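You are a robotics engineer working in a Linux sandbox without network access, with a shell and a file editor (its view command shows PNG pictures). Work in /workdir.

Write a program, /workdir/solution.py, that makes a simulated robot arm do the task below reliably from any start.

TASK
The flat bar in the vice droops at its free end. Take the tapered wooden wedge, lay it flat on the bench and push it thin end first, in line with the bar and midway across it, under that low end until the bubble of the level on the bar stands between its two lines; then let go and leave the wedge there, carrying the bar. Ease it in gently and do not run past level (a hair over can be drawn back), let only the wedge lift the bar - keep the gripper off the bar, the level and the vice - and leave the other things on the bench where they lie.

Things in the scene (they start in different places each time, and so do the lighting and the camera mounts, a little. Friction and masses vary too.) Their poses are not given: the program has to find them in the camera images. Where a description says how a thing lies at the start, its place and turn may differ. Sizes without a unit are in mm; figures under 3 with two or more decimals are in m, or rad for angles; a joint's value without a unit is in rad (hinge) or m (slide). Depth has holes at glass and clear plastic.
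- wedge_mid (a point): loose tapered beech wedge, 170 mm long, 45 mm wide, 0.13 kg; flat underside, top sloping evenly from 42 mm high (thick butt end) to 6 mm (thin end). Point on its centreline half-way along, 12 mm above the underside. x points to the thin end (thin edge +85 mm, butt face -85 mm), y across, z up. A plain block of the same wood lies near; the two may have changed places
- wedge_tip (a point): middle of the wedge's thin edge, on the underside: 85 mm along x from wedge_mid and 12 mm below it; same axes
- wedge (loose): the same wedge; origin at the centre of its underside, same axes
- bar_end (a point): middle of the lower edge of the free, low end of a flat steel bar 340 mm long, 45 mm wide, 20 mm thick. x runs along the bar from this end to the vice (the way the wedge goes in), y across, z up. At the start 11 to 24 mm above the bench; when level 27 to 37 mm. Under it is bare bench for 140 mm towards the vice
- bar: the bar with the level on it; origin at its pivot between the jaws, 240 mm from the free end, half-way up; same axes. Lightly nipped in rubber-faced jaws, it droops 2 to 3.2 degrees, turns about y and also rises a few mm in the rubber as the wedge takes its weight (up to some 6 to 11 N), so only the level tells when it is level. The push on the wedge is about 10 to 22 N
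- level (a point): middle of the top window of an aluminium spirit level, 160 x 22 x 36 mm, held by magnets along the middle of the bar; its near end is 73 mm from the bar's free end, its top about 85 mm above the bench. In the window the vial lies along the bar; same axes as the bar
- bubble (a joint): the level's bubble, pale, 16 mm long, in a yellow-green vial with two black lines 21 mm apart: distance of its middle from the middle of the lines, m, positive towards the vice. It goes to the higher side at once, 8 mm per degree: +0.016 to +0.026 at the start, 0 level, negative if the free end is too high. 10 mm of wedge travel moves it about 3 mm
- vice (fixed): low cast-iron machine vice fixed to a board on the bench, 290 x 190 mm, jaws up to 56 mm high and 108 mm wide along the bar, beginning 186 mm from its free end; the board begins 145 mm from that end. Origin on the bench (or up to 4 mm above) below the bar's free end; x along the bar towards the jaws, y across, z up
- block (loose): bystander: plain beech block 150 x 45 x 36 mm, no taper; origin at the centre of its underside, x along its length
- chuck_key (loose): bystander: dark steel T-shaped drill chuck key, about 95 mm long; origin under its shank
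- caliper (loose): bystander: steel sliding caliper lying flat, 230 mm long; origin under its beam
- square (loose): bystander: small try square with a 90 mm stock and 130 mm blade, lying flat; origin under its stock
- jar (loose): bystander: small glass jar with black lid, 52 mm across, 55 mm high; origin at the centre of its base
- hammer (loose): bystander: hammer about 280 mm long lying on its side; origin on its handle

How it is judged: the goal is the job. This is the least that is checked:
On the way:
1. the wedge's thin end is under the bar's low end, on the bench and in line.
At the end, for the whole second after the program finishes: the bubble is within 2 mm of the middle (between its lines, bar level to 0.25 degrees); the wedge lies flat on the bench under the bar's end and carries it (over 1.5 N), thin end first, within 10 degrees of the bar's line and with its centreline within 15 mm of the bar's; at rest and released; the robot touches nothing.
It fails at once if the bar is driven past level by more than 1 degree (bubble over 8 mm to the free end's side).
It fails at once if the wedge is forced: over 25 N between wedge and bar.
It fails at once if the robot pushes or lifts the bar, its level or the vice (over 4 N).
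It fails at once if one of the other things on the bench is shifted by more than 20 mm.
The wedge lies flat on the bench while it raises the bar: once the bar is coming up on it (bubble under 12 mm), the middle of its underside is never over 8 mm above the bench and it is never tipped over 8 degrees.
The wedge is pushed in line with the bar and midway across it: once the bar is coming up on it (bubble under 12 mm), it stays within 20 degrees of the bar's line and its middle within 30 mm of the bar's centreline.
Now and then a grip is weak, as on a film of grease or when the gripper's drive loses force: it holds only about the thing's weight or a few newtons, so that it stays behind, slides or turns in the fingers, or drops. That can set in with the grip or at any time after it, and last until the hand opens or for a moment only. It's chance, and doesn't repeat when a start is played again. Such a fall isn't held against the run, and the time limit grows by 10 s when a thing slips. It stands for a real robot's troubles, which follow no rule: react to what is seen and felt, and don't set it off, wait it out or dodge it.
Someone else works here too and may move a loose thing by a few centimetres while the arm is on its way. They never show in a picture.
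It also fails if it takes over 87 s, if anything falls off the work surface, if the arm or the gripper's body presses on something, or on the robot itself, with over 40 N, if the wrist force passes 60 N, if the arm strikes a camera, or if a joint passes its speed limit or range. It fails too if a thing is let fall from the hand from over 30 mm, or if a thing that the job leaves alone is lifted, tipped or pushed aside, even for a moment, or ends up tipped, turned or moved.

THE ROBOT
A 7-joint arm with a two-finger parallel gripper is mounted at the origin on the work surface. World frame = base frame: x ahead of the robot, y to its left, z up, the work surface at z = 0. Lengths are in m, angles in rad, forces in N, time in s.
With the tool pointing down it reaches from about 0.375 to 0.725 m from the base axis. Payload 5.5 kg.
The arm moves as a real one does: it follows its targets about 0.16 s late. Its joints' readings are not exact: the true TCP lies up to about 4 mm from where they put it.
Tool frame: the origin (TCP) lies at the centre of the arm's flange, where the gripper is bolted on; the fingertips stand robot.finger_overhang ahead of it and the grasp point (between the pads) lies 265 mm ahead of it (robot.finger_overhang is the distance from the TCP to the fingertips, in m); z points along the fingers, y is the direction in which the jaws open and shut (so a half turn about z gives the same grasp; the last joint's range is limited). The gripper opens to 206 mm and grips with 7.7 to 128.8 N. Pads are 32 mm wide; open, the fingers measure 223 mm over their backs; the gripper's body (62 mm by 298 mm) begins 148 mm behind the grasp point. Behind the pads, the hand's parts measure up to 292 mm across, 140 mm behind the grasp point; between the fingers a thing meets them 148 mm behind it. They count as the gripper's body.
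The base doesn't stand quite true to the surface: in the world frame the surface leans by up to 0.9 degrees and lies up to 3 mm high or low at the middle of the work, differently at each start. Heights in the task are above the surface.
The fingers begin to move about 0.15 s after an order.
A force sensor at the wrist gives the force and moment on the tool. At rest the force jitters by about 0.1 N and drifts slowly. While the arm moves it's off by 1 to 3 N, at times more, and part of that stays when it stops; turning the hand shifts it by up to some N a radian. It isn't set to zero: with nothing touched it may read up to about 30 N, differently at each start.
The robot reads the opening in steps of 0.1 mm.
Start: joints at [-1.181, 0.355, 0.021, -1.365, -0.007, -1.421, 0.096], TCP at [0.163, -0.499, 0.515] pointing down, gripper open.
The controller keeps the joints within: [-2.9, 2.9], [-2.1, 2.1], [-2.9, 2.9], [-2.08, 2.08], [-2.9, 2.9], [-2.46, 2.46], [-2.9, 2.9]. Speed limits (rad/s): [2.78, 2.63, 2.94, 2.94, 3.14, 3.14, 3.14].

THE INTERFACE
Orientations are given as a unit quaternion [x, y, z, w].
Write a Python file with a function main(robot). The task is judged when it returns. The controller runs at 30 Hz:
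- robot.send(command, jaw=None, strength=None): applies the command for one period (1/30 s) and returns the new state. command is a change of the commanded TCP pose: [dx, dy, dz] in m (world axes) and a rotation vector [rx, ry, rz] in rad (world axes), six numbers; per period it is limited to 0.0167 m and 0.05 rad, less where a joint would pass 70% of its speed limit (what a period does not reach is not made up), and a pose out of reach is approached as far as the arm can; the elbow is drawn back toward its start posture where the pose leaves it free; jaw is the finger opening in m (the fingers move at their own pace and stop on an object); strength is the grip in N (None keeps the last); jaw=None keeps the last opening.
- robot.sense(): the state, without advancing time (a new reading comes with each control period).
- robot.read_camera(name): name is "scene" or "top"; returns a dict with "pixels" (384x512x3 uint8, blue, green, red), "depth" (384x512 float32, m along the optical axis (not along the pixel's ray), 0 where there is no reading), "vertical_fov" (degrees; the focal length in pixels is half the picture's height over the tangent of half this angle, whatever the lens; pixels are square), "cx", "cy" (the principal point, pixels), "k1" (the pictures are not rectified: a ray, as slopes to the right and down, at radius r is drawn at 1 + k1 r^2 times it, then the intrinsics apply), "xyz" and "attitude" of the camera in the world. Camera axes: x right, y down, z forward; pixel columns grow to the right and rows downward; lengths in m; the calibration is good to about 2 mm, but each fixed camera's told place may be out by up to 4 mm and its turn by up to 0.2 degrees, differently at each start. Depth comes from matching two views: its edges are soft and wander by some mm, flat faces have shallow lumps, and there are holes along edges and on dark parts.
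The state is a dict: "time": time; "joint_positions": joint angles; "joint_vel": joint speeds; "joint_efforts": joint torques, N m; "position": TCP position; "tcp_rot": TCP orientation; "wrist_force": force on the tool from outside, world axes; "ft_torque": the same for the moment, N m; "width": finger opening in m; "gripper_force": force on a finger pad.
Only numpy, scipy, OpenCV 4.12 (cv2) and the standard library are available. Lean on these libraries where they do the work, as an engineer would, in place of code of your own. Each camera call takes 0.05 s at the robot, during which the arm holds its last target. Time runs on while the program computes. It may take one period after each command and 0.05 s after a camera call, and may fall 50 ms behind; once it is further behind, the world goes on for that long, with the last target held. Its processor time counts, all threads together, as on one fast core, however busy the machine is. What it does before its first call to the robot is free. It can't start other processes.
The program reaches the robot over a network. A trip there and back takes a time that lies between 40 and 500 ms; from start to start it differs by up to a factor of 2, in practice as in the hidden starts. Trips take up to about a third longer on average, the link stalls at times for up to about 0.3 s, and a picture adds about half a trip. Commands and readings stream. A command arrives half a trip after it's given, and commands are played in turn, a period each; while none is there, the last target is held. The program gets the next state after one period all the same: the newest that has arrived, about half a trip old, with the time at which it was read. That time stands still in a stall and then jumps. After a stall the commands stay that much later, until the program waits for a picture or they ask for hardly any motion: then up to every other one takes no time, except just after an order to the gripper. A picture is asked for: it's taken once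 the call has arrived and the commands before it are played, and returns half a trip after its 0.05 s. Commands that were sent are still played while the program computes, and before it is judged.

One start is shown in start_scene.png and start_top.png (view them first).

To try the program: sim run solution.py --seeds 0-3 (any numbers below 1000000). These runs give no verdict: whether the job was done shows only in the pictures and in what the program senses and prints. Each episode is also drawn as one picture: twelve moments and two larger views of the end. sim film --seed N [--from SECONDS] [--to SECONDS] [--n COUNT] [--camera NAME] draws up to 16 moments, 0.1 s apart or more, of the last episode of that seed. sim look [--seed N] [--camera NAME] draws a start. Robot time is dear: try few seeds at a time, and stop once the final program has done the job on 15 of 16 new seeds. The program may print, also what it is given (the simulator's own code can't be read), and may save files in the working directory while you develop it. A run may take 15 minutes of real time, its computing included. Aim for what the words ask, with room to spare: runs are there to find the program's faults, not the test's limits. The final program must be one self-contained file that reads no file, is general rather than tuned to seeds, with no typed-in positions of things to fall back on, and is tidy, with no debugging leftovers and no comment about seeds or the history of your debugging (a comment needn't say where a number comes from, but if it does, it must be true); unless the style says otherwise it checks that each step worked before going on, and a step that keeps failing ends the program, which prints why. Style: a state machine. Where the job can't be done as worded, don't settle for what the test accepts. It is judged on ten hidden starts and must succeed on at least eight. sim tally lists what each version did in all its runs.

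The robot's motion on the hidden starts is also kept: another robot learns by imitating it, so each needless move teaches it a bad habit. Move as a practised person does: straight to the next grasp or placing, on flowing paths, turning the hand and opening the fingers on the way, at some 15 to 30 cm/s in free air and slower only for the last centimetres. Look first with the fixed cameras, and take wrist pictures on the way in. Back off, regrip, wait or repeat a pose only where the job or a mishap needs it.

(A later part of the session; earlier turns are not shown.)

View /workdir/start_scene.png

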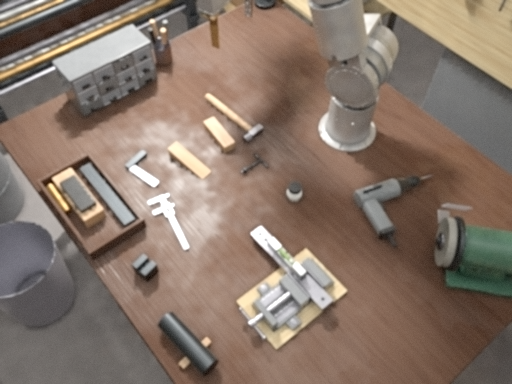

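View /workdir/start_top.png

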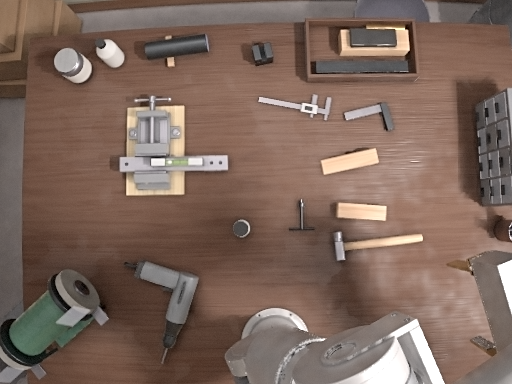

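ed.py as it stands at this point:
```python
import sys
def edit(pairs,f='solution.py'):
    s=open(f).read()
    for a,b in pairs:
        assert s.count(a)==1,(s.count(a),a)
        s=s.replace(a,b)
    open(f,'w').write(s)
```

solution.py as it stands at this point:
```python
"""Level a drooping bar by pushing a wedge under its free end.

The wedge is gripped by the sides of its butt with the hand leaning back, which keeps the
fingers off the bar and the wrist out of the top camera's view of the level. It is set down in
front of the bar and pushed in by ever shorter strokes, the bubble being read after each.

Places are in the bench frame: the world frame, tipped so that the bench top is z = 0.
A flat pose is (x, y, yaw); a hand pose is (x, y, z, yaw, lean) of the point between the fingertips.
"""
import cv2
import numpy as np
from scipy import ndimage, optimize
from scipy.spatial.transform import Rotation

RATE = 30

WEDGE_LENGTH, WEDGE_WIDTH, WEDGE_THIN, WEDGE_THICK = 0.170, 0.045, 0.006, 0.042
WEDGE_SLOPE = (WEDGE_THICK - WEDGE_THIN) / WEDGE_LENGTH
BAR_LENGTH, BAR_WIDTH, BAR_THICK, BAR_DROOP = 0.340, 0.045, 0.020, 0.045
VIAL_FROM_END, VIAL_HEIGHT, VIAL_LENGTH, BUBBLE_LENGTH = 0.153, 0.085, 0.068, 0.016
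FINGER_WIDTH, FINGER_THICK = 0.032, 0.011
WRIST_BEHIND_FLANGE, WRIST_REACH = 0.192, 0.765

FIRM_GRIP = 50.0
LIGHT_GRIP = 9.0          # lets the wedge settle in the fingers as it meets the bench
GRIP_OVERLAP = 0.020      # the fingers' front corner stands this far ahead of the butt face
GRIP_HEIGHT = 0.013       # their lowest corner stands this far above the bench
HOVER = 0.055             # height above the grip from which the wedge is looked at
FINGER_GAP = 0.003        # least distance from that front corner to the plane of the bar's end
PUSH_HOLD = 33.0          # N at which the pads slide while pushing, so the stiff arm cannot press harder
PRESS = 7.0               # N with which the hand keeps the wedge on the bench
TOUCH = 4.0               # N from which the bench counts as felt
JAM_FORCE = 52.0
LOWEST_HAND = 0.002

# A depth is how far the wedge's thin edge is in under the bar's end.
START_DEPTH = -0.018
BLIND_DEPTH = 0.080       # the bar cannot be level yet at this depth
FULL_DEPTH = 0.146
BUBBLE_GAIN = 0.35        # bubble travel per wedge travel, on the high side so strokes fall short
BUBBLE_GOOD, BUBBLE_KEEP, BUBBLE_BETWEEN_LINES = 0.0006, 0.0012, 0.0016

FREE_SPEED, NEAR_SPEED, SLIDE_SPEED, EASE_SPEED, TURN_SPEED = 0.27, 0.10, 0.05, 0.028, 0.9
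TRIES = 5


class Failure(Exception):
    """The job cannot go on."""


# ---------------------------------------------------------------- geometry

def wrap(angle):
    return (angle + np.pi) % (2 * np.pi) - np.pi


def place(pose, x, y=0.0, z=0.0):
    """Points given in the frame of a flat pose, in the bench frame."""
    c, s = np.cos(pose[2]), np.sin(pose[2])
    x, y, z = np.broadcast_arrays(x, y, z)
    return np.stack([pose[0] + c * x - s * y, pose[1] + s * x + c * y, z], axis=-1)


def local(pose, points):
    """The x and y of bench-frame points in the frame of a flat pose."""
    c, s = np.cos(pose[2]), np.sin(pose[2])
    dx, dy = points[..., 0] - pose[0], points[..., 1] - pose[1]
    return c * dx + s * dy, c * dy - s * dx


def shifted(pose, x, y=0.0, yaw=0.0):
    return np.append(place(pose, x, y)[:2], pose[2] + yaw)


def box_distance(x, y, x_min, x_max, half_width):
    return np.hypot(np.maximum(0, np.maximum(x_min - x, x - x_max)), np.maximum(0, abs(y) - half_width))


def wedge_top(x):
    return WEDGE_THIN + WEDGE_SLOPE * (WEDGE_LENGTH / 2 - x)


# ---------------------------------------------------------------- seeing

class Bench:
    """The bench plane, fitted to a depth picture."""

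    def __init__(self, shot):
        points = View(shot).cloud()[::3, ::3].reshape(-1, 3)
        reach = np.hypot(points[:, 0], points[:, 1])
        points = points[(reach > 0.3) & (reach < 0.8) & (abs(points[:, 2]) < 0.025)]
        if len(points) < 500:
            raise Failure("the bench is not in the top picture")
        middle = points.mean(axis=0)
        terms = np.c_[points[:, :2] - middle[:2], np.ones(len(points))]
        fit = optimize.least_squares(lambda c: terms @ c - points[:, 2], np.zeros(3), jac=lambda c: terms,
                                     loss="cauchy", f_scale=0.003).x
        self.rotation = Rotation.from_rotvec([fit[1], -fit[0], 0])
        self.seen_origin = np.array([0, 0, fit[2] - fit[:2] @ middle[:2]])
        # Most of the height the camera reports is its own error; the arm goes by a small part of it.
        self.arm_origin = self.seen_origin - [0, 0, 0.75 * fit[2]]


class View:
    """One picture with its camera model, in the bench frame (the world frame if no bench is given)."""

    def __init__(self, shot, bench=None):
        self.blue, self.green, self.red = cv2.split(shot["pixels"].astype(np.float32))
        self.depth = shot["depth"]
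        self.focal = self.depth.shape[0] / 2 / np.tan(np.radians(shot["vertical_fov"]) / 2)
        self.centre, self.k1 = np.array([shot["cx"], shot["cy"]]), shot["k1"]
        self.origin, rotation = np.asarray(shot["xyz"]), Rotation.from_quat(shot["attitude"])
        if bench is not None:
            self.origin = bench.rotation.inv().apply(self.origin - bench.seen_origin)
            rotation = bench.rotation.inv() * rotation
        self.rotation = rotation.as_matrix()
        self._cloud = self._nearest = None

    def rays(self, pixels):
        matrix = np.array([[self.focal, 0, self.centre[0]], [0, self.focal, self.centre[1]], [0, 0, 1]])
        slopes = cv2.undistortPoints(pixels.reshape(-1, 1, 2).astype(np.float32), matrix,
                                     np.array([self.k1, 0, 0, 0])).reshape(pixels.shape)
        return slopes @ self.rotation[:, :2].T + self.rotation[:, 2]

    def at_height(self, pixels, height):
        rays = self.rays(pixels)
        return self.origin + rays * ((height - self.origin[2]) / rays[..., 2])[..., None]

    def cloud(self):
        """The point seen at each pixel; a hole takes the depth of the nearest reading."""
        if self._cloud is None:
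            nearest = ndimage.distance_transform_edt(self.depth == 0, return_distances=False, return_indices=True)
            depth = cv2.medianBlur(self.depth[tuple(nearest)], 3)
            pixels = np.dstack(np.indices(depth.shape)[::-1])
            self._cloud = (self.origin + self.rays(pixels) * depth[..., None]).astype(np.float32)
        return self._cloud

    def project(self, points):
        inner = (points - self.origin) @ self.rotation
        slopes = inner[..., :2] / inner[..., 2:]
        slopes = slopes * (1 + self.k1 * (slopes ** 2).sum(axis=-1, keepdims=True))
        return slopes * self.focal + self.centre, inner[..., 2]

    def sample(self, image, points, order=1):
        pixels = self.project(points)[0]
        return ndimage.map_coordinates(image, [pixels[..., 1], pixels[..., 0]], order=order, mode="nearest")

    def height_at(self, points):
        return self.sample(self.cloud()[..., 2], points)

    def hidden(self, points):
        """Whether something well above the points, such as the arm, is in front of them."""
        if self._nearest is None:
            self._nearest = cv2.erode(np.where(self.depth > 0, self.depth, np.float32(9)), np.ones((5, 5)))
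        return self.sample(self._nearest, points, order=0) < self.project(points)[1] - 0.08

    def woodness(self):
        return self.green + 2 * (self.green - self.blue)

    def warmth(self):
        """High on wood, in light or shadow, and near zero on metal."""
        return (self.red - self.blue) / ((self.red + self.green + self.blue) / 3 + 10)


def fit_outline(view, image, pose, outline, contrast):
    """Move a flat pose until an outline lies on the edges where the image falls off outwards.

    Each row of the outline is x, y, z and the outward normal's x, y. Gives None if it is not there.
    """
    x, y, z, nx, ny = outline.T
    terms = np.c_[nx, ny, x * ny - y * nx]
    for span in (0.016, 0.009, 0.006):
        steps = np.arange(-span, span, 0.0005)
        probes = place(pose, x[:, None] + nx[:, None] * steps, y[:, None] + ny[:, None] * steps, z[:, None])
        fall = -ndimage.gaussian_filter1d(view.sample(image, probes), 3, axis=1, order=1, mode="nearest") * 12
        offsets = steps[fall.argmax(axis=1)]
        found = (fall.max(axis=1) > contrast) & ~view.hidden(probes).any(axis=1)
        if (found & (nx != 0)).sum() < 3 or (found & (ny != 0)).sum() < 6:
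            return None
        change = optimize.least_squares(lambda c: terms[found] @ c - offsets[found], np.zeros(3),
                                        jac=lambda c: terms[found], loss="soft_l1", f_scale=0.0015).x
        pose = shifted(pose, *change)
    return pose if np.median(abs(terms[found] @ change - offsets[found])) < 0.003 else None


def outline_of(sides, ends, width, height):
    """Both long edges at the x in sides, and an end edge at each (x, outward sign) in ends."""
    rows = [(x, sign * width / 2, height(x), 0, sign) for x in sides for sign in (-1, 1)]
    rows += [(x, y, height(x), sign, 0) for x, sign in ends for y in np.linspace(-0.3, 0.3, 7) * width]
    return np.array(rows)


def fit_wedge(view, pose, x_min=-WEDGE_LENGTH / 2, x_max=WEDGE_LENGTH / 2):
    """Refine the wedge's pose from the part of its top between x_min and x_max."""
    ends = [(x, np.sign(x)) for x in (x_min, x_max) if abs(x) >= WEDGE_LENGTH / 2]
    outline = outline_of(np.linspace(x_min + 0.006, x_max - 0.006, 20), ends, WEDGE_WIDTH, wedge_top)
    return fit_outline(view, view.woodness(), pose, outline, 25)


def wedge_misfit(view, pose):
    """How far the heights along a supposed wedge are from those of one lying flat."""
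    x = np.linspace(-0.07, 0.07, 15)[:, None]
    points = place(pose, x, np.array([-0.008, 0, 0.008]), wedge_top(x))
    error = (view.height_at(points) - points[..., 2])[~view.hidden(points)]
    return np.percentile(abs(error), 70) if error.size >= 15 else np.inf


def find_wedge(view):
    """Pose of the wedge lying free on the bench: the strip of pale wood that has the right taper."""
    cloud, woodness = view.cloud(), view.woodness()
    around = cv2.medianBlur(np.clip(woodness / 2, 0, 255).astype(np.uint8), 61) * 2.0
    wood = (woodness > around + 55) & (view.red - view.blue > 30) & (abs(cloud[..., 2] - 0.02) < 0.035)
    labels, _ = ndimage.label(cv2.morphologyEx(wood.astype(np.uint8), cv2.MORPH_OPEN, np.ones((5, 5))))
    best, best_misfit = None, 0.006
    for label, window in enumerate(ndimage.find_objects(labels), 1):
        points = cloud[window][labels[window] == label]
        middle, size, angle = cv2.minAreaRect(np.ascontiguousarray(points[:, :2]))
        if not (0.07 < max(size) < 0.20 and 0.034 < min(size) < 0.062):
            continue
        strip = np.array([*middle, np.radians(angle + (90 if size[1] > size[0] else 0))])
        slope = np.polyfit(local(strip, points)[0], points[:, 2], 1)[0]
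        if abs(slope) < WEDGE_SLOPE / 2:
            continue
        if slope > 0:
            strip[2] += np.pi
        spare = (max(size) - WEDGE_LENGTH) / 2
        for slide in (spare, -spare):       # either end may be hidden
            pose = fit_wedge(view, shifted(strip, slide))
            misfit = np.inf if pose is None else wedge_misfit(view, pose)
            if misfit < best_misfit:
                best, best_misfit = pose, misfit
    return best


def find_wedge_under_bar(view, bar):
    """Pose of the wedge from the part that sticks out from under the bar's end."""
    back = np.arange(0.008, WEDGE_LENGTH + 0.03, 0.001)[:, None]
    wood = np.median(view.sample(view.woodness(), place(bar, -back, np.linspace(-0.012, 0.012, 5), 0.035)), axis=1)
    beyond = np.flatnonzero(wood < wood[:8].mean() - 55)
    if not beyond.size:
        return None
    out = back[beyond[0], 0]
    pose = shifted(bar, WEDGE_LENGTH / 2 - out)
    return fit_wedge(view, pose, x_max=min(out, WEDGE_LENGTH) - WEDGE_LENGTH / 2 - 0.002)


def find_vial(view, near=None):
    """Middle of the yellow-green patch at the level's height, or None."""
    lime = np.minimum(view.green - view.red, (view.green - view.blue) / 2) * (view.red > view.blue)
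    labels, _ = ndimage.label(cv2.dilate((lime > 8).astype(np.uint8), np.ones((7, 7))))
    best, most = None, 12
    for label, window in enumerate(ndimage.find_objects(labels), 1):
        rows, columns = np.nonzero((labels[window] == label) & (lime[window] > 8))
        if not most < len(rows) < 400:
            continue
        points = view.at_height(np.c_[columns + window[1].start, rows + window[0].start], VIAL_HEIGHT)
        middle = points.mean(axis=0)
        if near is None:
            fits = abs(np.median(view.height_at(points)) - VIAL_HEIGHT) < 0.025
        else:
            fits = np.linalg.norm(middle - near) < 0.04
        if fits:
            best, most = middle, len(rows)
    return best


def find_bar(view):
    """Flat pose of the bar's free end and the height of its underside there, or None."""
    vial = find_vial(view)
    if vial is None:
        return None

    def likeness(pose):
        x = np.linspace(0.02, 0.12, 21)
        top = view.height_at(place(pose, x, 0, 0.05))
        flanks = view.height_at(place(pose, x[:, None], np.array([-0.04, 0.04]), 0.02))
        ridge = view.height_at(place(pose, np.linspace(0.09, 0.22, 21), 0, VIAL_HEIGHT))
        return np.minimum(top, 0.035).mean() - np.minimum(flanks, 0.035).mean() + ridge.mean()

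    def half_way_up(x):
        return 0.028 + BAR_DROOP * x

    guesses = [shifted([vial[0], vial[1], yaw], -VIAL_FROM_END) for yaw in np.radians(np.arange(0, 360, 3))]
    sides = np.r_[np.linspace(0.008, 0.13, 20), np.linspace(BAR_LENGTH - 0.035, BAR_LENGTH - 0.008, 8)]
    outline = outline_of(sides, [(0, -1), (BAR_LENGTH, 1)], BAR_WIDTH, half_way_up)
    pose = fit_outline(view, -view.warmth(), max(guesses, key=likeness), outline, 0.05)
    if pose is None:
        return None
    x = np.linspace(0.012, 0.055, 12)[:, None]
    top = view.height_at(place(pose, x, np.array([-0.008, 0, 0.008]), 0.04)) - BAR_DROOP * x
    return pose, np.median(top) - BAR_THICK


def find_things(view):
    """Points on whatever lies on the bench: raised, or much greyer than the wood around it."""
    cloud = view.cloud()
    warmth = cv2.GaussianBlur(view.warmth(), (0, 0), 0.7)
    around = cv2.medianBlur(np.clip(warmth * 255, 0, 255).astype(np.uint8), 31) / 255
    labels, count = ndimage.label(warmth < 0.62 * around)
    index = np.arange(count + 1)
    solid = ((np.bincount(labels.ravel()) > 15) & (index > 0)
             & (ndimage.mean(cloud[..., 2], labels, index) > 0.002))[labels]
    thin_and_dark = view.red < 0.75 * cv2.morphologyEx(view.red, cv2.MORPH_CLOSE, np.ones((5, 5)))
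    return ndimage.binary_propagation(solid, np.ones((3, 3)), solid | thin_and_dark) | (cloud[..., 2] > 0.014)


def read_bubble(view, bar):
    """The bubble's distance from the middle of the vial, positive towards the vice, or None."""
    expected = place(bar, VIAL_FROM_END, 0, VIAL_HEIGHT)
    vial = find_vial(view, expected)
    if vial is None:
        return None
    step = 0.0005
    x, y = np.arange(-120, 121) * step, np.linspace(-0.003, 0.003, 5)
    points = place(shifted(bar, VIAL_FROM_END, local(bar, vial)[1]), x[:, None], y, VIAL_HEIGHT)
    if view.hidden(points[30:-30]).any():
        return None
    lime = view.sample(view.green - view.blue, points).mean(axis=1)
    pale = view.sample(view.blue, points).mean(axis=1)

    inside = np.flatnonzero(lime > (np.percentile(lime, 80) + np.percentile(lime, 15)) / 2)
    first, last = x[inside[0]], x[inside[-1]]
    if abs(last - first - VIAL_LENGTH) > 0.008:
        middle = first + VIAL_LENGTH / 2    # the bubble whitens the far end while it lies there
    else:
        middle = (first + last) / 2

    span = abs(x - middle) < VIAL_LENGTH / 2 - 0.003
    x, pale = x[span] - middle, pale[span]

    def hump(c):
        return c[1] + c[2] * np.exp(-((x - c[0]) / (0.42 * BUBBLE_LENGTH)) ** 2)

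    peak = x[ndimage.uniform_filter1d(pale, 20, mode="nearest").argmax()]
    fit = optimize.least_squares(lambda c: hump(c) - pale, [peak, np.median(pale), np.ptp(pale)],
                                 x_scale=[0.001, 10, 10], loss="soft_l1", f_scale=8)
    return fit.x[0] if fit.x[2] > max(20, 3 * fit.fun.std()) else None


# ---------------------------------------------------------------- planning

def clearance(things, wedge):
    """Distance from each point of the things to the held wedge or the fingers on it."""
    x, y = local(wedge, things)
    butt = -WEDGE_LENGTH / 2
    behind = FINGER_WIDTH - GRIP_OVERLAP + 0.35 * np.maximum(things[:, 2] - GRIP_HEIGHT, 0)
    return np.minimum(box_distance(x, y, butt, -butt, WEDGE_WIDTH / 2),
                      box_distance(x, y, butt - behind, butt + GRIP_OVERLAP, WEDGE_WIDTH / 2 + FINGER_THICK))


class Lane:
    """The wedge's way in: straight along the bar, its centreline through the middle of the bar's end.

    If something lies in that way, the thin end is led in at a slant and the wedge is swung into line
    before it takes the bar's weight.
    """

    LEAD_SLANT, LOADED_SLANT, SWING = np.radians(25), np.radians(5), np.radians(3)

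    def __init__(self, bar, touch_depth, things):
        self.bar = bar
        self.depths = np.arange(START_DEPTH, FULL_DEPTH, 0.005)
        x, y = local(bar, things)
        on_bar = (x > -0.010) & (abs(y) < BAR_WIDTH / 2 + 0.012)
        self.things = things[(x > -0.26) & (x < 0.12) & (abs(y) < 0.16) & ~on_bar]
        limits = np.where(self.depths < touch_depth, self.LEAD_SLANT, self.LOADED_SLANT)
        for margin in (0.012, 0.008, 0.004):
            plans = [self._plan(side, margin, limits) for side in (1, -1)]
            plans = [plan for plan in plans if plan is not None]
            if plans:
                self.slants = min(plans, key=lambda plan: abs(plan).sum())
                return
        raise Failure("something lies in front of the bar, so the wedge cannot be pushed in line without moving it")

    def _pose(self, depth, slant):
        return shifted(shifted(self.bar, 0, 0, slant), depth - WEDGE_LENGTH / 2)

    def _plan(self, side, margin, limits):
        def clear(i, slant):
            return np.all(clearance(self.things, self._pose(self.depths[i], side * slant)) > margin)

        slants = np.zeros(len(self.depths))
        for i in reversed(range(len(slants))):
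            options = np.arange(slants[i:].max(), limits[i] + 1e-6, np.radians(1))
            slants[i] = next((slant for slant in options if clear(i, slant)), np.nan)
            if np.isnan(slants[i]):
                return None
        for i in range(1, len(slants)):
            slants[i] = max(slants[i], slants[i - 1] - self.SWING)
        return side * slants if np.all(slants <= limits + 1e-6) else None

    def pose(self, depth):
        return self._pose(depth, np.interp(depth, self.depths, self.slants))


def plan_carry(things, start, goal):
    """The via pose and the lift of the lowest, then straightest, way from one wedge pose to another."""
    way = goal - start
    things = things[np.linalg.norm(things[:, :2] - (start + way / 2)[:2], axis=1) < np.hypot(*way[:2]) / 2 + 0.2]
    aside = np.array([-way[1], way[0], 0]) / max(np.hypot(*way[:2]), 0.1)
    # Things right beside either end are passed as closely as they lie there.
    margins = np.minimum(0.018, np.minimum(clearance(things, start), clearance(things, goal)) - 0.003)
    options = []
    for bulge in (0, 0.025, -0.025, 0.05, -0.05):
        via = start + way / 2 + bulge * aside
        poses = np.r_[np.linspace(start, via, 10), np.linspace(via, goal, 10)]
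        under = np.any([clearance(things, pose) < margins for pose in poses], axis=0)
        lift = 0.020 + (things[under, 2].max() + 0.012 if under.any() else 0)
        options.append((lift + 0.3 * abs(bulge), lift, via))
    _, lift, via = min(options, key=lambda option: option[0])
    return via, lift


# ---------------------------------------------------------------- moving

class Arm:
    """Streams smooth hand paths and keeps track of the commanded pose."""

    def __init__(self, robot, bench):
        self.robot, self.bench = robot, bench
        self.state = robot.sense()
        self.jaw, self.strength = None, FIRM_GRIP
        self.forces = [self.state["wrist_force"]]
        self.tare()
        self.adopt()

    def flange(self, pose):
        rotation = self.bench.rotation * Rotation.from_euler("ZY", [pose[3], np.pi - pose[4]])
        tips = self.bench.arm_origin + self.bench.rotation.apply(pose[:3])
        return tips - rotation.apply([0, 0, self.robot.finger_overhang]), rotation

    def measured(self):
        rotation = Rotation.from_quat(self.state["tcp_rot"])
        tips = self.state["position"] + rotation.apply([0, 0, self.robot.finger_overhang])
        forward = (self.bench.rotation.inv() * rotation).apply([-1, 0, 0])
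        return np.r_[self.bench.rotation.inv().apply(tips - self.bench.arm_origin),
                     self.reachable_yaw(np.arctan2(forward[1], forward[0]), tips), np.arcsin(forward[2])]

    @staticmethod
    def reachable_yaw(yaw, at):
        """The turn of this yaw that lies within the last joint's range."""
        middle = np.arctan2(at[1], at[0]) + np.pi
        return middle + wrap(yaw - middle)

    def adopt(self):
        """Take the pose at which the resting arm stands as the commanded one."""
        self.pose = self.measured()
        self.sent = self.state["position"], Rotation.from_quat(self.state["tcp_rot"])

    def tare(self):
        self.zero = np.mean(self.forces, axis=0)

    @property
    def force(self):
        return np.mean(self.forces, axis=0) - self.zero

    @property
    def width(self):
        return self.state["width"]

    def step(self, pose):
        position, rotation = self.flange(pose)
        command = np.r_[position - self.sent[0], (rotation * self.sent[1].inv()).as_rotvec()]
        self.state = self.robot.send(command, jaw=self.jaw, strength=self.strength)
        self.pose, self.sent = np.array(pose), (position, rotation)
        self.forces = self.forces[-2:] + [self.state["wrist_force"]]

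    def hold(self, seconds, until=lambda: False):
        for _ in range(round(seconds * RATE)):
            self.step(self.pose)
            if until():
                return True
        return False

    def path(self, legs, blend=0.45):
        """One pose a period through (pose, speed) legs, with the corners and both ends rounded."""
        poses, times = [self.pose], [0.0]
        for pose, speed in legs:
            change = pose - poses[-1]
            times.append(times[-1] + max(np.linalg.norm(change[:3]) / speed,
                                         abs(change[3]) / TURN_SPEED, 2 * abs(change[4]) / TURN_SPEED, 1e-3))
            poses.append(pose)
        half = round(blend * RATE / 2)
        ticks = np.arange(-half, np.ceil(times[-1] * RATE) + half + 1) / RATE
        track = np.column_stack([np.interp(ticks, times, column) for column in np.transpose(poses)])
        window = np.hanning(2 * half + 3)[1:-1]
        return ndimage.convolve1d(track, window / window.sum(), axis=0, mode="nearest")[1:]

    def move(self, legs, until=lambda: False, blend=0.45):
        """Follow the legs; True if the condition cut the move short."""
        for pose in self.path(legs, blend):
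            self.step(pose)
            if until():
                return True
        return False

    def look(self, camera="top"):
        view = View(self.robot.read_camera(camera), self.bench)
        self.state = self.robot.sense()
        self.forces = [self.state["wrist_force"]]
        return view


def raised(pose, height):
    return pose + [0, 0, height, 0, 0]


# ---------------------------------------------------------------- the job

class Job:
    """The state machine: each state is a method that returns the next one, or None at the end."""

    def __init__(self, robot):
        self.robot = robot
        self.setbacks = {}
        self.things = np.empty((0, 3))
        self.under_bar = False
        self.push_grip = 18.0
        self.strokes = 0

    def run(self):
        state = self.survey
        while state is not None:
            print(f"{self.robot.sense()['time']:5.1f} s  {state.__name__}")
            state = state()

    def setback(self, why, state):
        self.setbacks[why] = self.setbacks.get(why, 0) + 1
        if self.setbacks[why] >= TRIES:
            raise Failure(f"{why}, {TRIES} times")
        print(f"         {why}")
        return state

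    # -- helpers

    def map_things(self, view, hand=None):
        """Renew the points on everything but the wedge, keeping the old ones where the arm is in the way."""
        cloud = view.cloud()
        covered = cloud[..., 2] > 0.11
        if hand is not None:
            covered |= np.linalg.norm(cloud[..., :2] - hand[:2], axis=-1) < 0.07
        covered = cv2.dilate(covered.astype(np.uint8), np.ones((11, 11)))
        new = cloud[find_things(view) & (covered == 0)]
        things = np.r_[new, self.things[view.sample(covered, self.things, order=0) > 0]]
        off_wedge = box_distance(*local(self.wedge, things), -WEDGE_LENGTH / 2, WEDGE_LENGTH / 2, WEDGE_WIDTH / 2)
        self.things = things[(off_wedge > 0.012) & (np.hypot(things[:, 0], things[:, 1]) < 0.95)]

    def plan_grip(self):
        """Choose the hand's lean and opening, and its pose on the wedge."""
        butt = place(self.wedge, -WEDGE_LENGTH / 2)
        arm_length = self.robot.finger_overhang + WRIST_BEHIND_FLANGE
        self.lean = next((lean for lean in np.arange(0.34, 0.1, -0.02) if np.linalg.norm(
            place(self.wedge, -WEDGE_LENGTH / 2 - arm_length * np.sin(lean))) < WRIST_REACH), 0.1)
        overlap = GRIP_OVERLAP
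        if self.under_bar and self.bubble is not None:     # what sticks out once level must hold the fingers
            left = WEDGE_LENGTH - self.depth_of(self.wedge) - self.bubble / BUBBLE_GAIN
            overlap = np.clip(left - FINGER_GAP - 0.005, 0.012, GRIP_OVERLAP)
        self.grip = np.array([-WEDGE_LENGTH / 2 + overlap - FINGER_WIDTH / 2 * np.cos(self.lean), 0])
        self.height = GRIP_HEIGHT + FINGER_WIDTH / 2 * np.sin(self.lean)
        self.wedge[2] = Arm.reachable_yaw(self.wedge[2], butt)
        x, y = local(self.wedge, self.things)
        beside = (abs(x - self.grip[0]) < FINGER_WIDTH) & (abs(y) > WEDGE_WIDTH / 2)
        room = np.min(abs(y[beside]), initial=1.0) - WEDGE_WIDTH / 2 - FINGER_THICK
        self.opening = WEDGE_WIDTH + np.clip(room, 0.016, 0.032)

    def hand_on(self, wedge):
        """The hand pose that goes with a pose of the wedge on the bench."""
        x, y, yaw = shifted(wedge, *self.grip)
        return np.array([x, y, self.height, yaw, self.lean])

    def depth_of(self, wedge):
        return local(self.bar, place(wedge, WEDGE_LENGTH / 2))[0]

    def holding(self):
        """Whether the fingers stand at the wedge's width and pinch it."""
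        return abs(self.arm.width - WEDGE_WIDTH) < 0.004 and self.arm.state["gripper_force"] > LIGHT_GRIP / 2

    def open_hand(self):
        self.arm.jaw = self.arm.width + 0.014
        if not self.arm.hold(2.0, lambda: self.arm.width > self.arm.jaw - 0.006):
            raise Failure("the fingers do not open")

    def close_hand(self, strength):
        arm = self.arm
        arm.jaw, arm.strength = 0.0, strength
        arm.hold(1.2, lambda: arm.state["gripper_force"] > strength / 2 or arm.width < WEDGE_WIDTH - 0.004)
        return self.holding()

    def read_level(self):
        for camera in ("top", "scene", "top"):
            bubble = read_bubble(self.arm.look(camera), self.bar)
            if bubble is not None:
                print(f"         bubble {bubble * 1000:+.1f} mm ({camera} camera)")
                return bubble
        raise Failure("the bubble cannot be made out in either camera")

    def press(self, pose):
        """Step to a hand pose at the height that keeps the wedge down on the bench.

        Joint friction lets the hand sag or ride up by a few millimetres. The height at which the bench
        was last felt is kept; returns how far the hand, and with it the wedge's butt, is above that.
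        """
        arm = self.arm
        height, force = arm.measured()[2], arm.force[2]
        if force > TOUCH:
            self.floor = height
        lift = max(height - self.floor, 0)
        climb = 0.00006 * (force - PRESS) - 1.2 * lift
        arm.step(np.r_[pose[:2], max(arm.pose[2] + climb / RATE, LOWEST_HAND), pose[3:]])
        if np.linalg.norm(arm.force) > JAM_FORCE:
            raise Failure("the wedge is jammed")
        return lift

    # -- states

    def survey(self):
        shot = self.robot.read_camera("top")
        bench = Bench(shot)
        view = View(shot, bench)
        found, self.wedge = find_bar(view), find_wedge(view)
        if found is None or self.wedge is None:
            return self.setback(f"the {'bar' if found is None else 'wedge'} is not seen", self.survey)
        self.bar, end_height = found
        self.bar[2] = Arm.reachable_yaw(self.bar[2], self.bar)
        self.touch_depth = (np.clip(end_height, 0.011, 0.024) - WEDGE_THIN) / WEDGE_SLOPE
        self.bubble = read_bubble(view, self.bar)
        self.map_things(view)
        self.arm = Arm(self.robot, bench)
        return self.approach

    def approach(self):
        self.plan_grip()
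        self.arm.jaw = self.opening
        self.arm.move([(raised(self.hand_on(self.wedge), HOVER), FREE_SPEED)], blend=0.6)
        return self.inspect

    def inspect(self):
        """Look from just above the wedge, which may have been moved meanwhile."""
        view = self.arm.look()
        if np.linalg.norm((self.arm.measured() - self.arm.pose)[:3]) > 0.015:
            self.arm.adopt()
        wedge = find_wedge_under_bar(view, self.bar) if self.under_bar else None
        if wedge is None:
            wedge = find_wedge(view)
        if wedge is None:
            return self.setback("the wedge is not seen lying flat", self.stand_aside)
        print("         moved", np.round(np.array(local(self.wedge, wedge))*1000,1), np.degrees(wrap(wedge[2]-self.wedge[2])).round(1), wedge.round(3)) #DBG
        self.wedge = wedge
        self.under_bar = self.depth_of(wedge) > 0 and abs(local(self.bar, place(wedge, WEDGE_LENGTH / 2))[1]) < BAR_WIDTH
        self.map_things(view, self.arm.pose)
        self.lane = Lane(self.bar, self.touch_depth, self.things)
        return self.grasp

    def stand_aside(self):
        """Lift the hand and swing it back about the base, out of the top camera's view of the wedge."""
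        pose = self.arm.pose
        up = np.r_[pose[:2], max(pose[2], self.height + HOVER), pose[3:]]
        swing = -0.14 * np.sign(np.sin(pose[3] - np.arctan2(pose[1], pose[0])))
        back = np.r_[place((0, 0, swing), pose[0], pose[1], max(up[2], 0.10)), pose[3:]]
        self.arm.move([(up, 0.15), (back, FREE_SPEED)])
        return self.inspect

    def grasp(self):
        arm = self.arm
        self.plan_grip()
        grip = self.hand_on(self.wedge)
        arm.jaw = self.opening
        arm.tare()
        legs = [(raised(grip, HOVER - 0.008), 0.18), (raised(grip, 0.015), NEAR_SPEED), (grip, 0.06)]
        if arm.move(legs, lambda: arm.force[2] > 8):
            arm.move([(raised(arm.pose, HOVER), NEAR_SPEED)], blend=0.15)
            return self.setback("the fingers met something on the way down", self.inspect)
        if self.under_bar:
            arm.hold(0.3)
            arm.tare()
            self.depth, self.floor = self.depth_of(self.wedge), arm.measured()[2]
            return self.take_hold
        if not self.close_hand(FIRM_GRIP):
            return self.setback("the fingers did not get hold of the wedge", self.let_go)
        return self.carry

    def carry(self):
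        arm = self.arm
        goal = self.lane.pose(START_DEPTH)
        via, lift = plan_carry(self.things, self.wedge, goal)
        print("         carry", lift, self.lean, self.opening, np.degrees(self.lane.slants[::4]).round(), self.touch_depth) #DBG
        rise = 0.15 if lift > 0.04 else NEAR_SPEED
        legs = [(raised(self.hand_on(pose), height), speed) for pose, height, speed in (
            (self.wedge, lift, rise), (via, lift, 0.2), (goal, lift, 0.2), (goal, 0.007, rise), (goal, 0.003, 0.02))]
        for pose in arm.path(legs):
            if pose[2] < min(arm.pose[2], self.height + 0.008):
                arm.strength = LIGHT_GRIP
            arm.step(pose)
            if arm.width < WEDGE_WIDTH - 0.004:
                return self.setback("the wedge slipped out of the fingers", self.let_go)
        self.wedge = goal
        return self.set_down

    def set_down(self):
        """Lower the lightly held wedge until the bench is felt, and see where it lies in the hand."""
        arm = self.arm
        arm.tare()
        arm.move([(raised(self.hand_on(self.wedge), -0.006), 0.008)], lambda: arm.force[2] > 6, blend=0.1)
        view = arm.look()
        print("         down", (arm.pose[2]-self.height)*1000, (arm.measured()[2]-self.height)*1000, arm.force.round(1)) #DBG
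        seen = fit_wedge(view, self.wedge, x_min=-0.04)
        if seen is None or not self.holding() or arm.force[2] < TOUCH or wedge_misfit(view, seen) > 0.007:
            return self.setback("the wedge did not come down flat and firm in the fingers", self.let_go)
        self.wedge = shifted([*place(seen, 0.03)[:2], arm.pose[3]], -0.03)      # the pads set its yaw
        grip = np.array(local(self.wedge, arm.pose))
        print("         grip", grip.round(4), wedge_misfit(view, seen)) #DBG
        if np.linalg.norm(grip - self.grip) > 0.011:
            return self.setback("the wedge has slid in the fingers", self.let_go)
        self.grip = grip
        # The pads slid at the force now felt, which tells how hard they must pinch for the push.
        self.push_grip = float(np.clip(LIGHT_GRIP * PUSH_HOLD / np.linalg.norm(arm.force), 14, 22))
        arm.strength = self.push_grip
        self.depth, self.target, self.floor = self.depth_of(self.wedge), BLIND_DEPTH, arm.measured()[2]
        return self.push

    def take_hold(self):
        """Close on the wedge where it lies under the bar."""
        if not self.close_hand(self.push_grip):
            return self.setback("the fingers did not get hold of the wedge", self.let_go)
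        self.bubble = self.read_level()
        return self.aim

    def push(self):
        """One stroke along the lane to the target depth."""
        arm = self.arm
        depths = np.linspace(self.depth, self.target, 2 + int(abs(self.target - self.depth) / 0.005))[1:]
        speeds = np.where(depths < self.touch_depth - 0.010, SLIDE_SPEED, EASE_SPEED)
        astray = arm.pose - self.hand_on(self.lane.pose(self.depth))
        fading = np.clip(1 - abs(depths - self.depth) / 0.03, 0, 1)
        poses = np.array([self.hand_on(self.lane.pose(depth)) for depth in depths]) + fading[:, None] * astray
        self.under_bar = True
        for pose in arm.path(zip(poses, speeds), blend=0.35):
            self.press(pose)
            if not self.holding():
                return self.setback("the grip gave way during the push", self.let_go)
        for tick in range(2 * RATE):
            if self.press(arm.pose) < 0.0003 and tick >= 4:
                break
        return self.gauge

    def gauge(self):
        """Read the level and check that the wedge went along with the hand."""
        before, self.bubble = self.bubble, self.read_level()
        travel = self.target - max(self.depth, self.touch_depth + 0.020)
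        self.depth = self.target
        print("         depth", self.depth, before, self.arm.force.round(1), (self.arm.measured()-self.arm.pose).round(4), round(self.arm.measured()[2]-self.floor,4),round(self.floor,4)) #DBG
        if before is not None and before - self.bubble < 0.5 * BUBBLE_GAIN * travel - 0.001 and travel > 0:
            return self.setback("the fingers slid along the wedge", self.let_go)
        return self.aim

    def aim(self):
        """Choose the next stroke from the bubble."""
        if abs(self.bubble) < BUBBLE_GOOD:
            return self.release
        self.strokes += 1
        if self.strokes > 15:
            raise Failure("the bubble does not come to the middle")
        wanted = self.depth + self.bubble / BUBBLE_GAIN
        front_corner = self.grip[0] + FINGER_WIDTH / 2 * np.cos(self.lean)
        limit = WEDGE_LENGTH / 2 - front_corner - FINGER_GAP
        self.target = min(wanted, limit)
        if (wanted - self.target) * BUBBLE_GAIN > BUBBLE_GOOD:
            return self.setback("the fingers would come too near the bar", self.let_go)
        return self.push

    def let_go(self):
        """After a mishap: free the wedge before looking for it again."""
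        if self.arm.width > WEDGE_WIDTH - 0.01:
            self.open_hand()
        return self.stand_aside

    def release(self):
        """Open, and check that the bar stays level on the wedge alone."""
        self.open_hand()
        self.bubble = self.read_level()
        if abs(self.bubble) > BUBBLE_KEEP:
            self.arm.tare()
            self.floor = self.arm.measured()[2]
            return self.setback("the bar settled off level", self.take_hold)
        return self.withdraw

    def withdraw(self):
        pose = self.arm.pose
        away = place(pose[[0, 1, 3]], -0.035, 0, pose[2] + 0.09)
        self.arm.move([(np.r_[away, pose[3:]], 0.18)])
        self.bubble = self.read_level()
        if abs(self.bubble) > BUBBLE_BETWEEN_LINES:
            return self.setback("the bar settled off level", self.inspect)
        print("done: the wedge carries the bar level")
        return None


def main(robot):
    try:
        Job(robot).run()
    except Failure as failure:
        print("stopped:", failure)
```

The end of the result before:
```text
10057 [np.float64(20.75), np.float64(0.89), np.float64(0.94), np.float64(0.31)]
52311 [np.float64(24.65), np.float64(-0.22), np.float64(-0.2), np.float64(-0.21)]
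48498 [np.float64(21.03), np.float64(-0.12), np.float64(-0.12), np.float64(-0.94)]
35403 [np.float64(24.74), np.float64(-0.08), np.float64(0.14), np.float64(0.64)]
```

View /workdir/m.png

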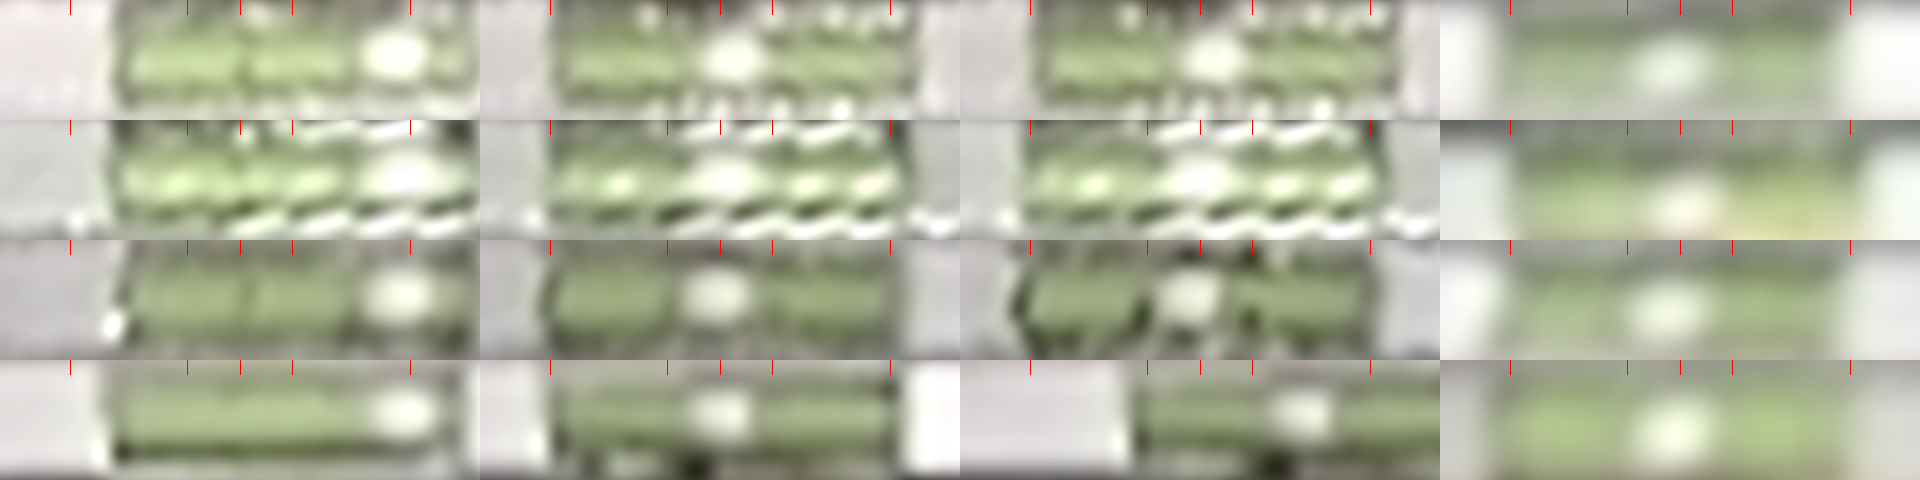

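```bash
cd /workdir; cat > t3.py <<'E'
import cv2,numpy as np,glob
from scipy import ndimage
res=[]
for s in range(6,102):
    im=cv2.imread(f'looks/top{s}.png').astype(np.float32)[100:240,100:300];b,g,r=cv2.split(im)
    o=[]
    for m in (np.minimum(g-r,(g-b)/2)*(r>b)>8,(g-.7*r-.3*b>10)&(g-b>20)&(r>b)):
        l,n=ndimage.label(cv2.dilate(m.astype(np.uint8),np.ones((7,7))));c=sorted(np.bincount(l[m],minlength=3)[1:])[::-1];o+=c[:2]
    res.append([s]+o)
res=np.array(res);print(res[np.argsort(res[:,1])[:8]]);print(res[np.argsort(res[:,3])[:8]]);print(res.max(0))
E
python3 t3.py
cat > e1.py <<'E'
from ed import edit
edit([
('''    lime = np.minimum(view.green - view.red, (view.green - view.blue) / 2) * (view.red > view.blue)
    labels, _ = ndimage.label(cv2.dilate((lime > 8).astype(np.uint8), np.ones((7, 7))))
''','''    lime = (view.green - 0.7 * view.red - 0.3 * view.blue > 10) & (view.green - view.blue > 20) & (view.red > view.blue)
    labels, _ = ndimage.label(cv2.dilate(lime.astype(np.uint8), np.ones((7, 7))))
'''),
('(lime[window] > 8)','lime[window]'),
('0.085, 0.068, 0.016','0.085, 0.070, 0.016'),
('BUBBLE_GAIN = 0.35        # bubble travel per wedge travel, on the high side so strokes fall short','BUBBLE_GAIN = 0.31        # bubble travel per wedge travel'),
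('BUBBLE_BETWEEN_LINES = 0.0006, 0.0012, 0.0016','BUBBLE_BETWEEN_LINES = 0.0005, 0.0011, 0.0016'),
('''        wanted = self.depth + self.bubble / BUBBLE_GAIN
''','''        share = 0.88 if self.bubble > 0.003 else 1.0      # a long stroke stops short of level
        wanted = self.depth + share * self.bubble / BUBBLE_GAIN
'''),
('''        before, self.bubble = self.bubble, self.read_level()
''','''        before, self.bubble = self.bubble, self.read_level()
        butt_lift = max(self.arm.measured()[2] - self.floor, 0)
        self.bubble += butt_lift * self.target / WEDGE_LENGTH * BUBBLE_GAIN / WEDGE_SLOPE
'''),
('for bulge in (0, 0.025, -0.025, 0.05, -0.05):','for bulge in (0, 0.025, -0.025, 0.05, -0.05, 0.075, -0.075):'),
])
E
python3 e1.py; cat solution.py wrap.txt > dev.py; sim run dev.py --seeds 4-12 | grep -v -E ' s  (aim|survey|approach|push|gauge)|drawn'
```

```text
[[ 81   0   0  49   0]
 [ 71   0   0  49   0]
 [ 21   2   0  58   0]
 [ 99   2   0  67   0]
 [100  16   0  58   0]
 [ 41  20   0  72   0]
 [ 34  22   0  62   0]
 [ 31  23   0  55   0]]
[[ 81   0   0  49   0]
 [ 71   0   0  49   0]
 [ 31  23   0  55   0]
 [ 21   2   0  58   0]
 [100  16   0  58   0]
 [ 34  22   0  62   0]
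 [ 96  26   0  64   0]
 [ 61  29   0  64   0]]
[101  99   0 123   2]
seed 4: ran (27.71 s, 0.33 s of it while the program computed)
  peaks (forces smoothed over 0.04 s; joint_speed as a share of its limit): {'wrist_N': 32.71, 'joint_speed': 0.2}
  printed:
      2.4 s  inspect
             moved [ 0.3 -0.3] 0.3 [ 0.422 -0.238  1.757]
      2.9 s  grasp
      4.7 s  carry
             carry 0.02 0.34 0.077 [0. 0. 0. 0. 0. 0. 0. 0. 0.] 0.05697906769584827
      6.7 s  set_down
             down -3.1333333333333333 -1.8785122604931501 [-1.3 -3.6 18. ]
             grip [-0.0765 -0.0045] 0.0022453450371237344
             bubble +14.5 mm (top camera)
             depth 0.08 0.020816842868205194 [-0.9 -3.3 -2.3] [-0.0013 -0.0017 -0.0016 -0.0036 -0.0007] 0.0017 0.0139
             bubble +1.6 mm (scene camera)
             depth 0.12465875882614764 0.01573206276830201 [  0.8 -11.1  17. ] [ 0.0012 -0.0017  0.0001 -0.0009 -0.0019] 0.0 0.0132
             bubble -2.5 mm (top camera)
             depth 0.12989227227107086 0.0016223891679261963 [ 0.2 -9.5 10.1] [ 0.0007 -0.0014 -0.0003 -0.0009 -0.0019] 0.0 0.0133
             bubble -0.8 mm (top camera)
             depth 0.12181131672105822 -0.002505096220503921 [ 0.7 -1.7 -4.5] [-0.0005  0.0001 -0.0002 -0.0011 -0.0007] 0.0001 0.0133
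             bubble -2.1 mm (top camera)
             depth 0.11961571527412905 -0.0006806364485480395 [-0.8 -1.3 -5.1] [-0.0002 -0.0004  0.0008 -0.0003 -0.0008] 0.0006 0.0133
             bubble +1.4 mm (top camera)
             depth 0.11483671421552746 -0.0014814903281664925 [-0.5 -2.3 14. ] [ 0.0012 -0.0009  0.0015  0.0002 -0.0011] -0.0001 0.0133
             bubble +1.5 mm (top camera)
             depth 0.11930926568430104 0.001386490955319811 [-0.8 -6.  16.9] [ 0.0002 -0.0052  0.0012 -0.0034 -0.0015] -0.0 0.0133
             bubble -0.6 mm (top camera)
             depth 0.12405418927851604 0.0014709263142066486 [ -0.8 -10.4  16.4] [-0.0008 -0.0058  0.0008 -0.0044 -0.0021] 0.0 0.0133
             bubble -0.5 mm (top camera)
             depth 0.12227769885078431 -0.0005507120325968349 [ 1.2 -6.  14.9] [-0.0005 -0.0041  0.0005 -0.0043 -0.0021] -0.0 0.0133
             bubble -0.5 mm (top camera)
             depth 0.12061663614261531 -0.0005149294395323909 [ 0.9 -4.7 10.2] [-0.0001 -0.0025  0.0002 -0.0017 -0.0021] 0.0 0.0133
     23.5 s  release
             bubble -0.2 mm (top camera)
     24.4 s  withdraw
             bubble +0.1 mm (top camera)
    done: the wedge carries the bar level
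    key 45032
seed 5: ran (19.59 s, 0.23 s of it while the program computed)
  peaks (forces smoothed over 0.04 s; joint_speed as a share of its limit): {'wrist_N': 44.04, 'joint_speed': 0.23}
  printed:
      2.3 s  inspect
             moved [-0. -0.] -0.0 [ 0.424 -0.253  1.338]
      2.8 s  grasp
      4.5 s  carry
             carry 0.02 0.34 0.077 [0. 0. 0. 0. 0. 0. 0. 0. 0.] 0.05539116886906852
      7.3 s  set_down
             down -3.4000000000000004 -2.2378860118885506 [-3.6 -3.9 19. ]
             grip [-0.0808 -0.002 ] 0.0021491153937052295
             bubble +13.4 mm (top camera)
             depth 0.08 0.023368321059257197 [-1.5 -2.3 -2.7] [-0.0012 -0.0007 -0.0022 -0.0005 -0.0018] 0.0007 0.015
             bubble +1.5 mm (top camera)
             depth 0.11932183593298917 0.013852010385484823 [ -1.7 -11.2  16.4] [ 0.0021 -0.0014  0.0015 -0.0001 -0.0015] 0.0 0.015
             bubble -0.0 mm (top camera)
             depth 0.12410992861848621 0.0014843087325040814 [-1.8 -9.5 10.1] [ 0.0015 -0.0013  0.0011  0.0001 -0.0016] 0.0 0.015
     15.5 s  release
             bubble -0.1 mm (top camera)
     16.4 s  withdraw
             bubble -0.2 mm (top camera)
    done: the wedge carries the bar level
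    key 31270
seed 6: ran (20.12 s, 0.21 s of it while the program computed)
  peaks (forces smoothed over 0.04 s; joint_speed as a share of its limit): {'wrist_N': 31.67, 'joint_speed': 0.23}
  printed:
      2.8 s  inspect
             moved [ 0.2 -0.3] 0.2 [ 0.559 -0.269  1.662]
      3.6 s  grasp
      5.4 s  carry
             carry 0.02 0.3 0.077 [5. 5. 5. 5. 5. 5. 5. 2. 0.] 0.06782354295980747
      8.1 s  set_down
             down -3.1333333333333333 -2.2739960664432313 [ 0.3 -4.5 18.3]
             grip [-0.0789 -0.0038] 0.0015658790246528768
             bubble +11.0 mm (top camera)
             depth 0.08 0.017779197857892337 [-0.7 -2.9 -3.3] [-0.001  -0.0005 -0.0014  0.0002 -0.0011] 0.0016 0.0138
             bubble +0.1 mm (top camera)
             depth 0.11447052260162621 0.012143025007391048 [  2.5 -11.1  26.8] [ 0.0025 -0.0013  0.0021 -0.0002 -0.0019] -0.0 0.0138
     15.3 s  release
             bubble +0.1 mm (top camera)
     16.5 s  withdraw
             bubble +0.1 mm (top camera)
    done: the wedge carries the bar level
    key 63089
seed 7: ran (6.15 s, 0.21 s of it while the program computed)
  peaks (forces smoothed over 0.04 s; joint_speed as a share of its limit): {'wrist_N': 2.73, 'joint_speed': 0.22}
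  printed:
      2.8 s  inspect
             the wedge is not seen lying flat
      3.1 s  stand_aside
      4.0 s  inspect
             moved [ 0.1 -0. ] -0.0 [ 0.573 -0.259  1.717]
    stopped: something lies in front of the bar, so the wedge cannot be pushed in line without moving it
    key 84119
seed 8: ran (20.77 s, 0.21 s of it while the program computed)
  peaks (forces smoothed over 0.04 s; joint_speed as a share of its limit): {'wrist_N': 34.61, 'joint_speed': 0.23}; upsets: ['wedge was moved 16 mm at 2.1 s']
  printed:
      2.2 s  inspect
             moved [14.6 -6.3] 0.0 [ 0.435 -0.242  1.373]
      3.0 s  grasp
      4.7 s  carry
             carry 0.040308084681630135 0.34 0.077 [0. 0. 0. 0. 0. 0. 0. 0. 0.] 0.04466849818023466
      7.5 s  set_down
             down -3.4000000000000004 -2.1926346927680536 [-0.6 -2.5 18.3]
             grip [-0.0801 -0.0012] 0.001954074902394236
             bubble +9.0 mm (top camera)
             depth 0.08 0.017698471599744196 [ 1.9 -5.5 32.6] [-0.     -0.0005  0.0016 -0.0009 -0.0008] -0.0006 0.0149
             bubble +1.8 mm (top camera)
             depth 0.10552260581710246 0.008990917958297456 [ 2.9 -7.1 10.1] [ 0.0013 -0.0015 -0.0019  0.0004 -0.0016] 0.0 0.013
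             bubble -0.3 mm (top camera)
             depth 0.11152469118090766 0.0018606464627796094 [ 2.4 -7.1  7.8] [ 0.0009 -0.0015 -0.002   0.0004 -0.0015] 0.0 0.013
     16.7 s  release
             bubble -0.0 mm (top camera)
     17.6 s  withdraw
             bubble +0.8 mm (top camera)
    done: the wedge carries the bar level
    key 78059
seed 9: ran (19.58 s, 0.2 s of it while the program computed)
  peaks (forces smoothed over 0.04 s; joint_speed as a share of its limit): {'wrist_N': 32.76, 'joint_speed': 0.23}; upsets: ['wedge was moved 22 mm at 2.4 s']
  printed:
      2.7 s  inspect
             moved [-14.9  15.6] 0.2 [ 0.557 -0.259  1.331]
      3.2 s  grasp
      4.9 s  carry
             carry 0.02 0.34 0.077 [0. 0. 0. 0. 0. 0. 0. 0. 0.] 0.053926768757914655
      7.4 s  set_down
             down -3.4000000000000004 -2.8167301009927437 [ 0.4 -3.2 17.7]
             grip [-0.0801  0.0022] 0.002162455558776856
             bubble +12.3 mm (top camera)
             depth 0.08 0.02191439960048284 [ 1.3 -2.9 -3.9] [-0.     -0.0006 -0.0018 -0.0004 -0.0004] 0.0006 0.0142
             bubble +1.6 mm (top camera)
             depth 0.11616972933289718 0.01274160919681605 [ 1.6 -6.4  0. ] [ 0.0008 -0.0008  0.001  -0.0004 -0.002 ] 0.0 0.0143
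             bubble +0.3 mm (top camera)
             depth 0.12131096520965894 0.0015937831217961442 [ 1.6 -8.6  7. ] [ 0.0012 -0.0012  0.0012 -0.0005 -0.0023] 0.0 0.0142
     15.5 s  release
             bubble +0.2 mm (top camera)
     16.4 s  withdraw
             bubble -0.0 mm (top camera)
    done: the wedge carries the bar level
    key 64714
seed 10: ran (19.78 s, 0.22 s of it while the program computed)
  peaks (forces smoothed over 0.04 s; joint_speed as a share of its limit): {'wrist_N': 31.29, 'joint_speed': 0.29}
  printed:
      2.7 s  inspect
             moved [-0.1 -0.4] 0.4 [ 0.559 -0.262  1.64 ]
      3.3 s  grasp
      4.9 s  carry
             carry 0.02 0.34 0.077 [5. 5. 5. 5. 5. 5. 0. 0. 0.] 0.05333380451635879
      7.6 s  set_down
             down -4.466666666666668 -3.72396802093382 [-0.1 -5.8 18.8]
             grip [-0.0817 -0.0009] 0.003745944197563565
             bubble +11.3 mm (top camera)
             depth 0.08 0.02260317203396071 [-1.4 -3.2 -2.8] [-0.0007 -0.0006 -0.0012 -0.0003 -0.0014] 0.0014 0.0129
             bubble +0.8 mm (top camera)
             depth 0.11477196968074191 0.012249216592079535 [  0.8 -10.3  12.3] [-0.0002 -0.0012  0.001  -0.001  -0.0018] -0.0 0.0128
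             bubble -0.4 mm (top camera)
             depth 0.11731835629586748 0.0007893798506889258 [ 1.6 -8.2  1.3] [-0.0012 -0.0009  0.0008 -0.001  -0.0018] 0.0 0.0128
     15.8 s  release
             bubble -0.2 mm (top camera)
     16.6 s  withdraw
             bubble -0.5 mm (top camera)
    done: the wedge carries the bar level
    key 80195
seed 11: ran (30.08 s, 0.31 s of it while the program computed)
  peaks (forces smoothed over 0.04 s; joint_speed as a share of its limit): {'wrist_N': 34.82, 'joint_speed': 0.21}
  printed:
      2.3 s  inspect
             moved [ 0.2 -0.5] 0.3 [ 0.443 -0.267  1.801]
      2.8 s  grasp
      4.4 s  carry
             carry 0.02 0.34 0.077 [0. 0. 0. 0. 0. 0. 0. 0. 0.] 0.05724432916820349
             the wedge slipped out of the fingers
      5.4 s  let_go
      6.0 s  stand_aside
      7.0 s  inspect
             moved [13.7 -0.4] -7.0 [ 0.441 -0.253  1.678]
      7.4 s  grasp
      9.3 s  carry
             carry 0.02 0.34 0.077 [0. 0. 0. 0. 0. 0. 0. 0. 0.] 0.05724432916820349
             the wedge slipped out of the fingers
     10.2 s  let_go
     10.2 s  stand_aside
     11.2 s  inspect
             moved [8.3 2.2] -5.8 [ 0.438 -0.245  1.578]
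     11.7 s  grasp
     13.5 s  carry
             carry 0.02 0.34 0.077 [0. 0. 0. 0. 0. 0. 0. 0. 0.] 0.05724432916820349
     16.1 s  set_down
             down -2.333333333333333 -1.4793238950574599 [-3.4 -4.8 15.8]
             grip [-0.0763 -0.0069] 0.001352021404925517
             bubble +12.4 mm (top camera)
             depth 0.08 0.022289612079261337 [-4.1 -2.3 10.3] [ 0.0002 -0.0004  0.0007 -0.0003 -0.0008] 0.0 0.0167
             bubble +1.7 mm (top camera)
             depth 0.11524447493940268 0.012415667308198671 [-2.7 -7.3  9.7] [ 0.0006 -0.0014  0.0006  0.0018 -0.0017] -0.0 0.0168
             bubble -0.5 mm (top camera)
             depth 0.12075739695709375 0.0017090058254842341 [-2.  -6.7  7.5] [ 0.0006 -0.0014  0.0006  0.0016 -0.0017] 0.0 0.0168
             bubble -0.7 mm (top camera)
             depth 0.11912373444755779 -0.0005064353779561473 [-4.1 -4.2  6.7] [ 0.001   0.0002  0.0006  0.0012 -0.0008] -0.0 0.0169
             bubble -0.5 mm (top camera)
             depth 0.116721504103304 -0.0007446914067186751 [1.3 1.1 6.9] [ 0.0017  0.      0.0007  0.0007 -0.0005] -0.0 0.0169
     26.2 s  release
             bubble +0.2 mm (top camera)
     27.0 s  withdraw
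             bubble +0.8 mm (top camera)
    done: the wedge carries the bar level
    key 39548
seed 12: ran (25.07 s, 0.21 s of it while the program computed)
  peaks (forces smoothed over 0.04 s; joint_speed as a share of its limit): {'wrist_N': 35.77, 'joint_speed': 0.25}
  printed:
      2.7 s  inspect
             the wedge is not seen lying flat
      3.4 s  stand_aside
      4.3 s  inspect
             the wedge is not seen lying flat
      4.7 s  stand_aside
      5.6 s  inspect
             moved [0.4 0.3] -0.1 [ 0.59  -0.269  1.764]
      6.1 s  grasp
      8.8 s  carry
             carry 0.02 0.17999999999999988 0.077 [13. 13.  9.  0.  0.  0.  0.  0.  0.] 0.031087784789713347
     12.1 s  set_down
             down -2.6 -2.004125192436798 [-1.6 -2.  16.9]
             grip [-0.081  -0.0015] 0.003213719993172323
             bubble +8.6 mm (top camera)
             depth 0.08 0.020675451724065663 [-6.4 -6.3 18.4] [ 0.0002 -0.0006  0.0012  0.001  -0.0012] -0.0001 0.0132
             bubble +0.1 mm (scene camera)
             depth 0.10447226162666237 0.008620910345756063 [-2.  -7.8  7.5] [ 0.0014 -0.0009  0.0006 -0.0003 -0.0008] -0.0 0.0131
     20.0 s  release
             bubble +0.0 mm (scene camera)
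     21.3 s  withdraw
             bubble +0.0 mm (scene camera)
    done: the wedge carries the bar level
    key 51257
9 run
```

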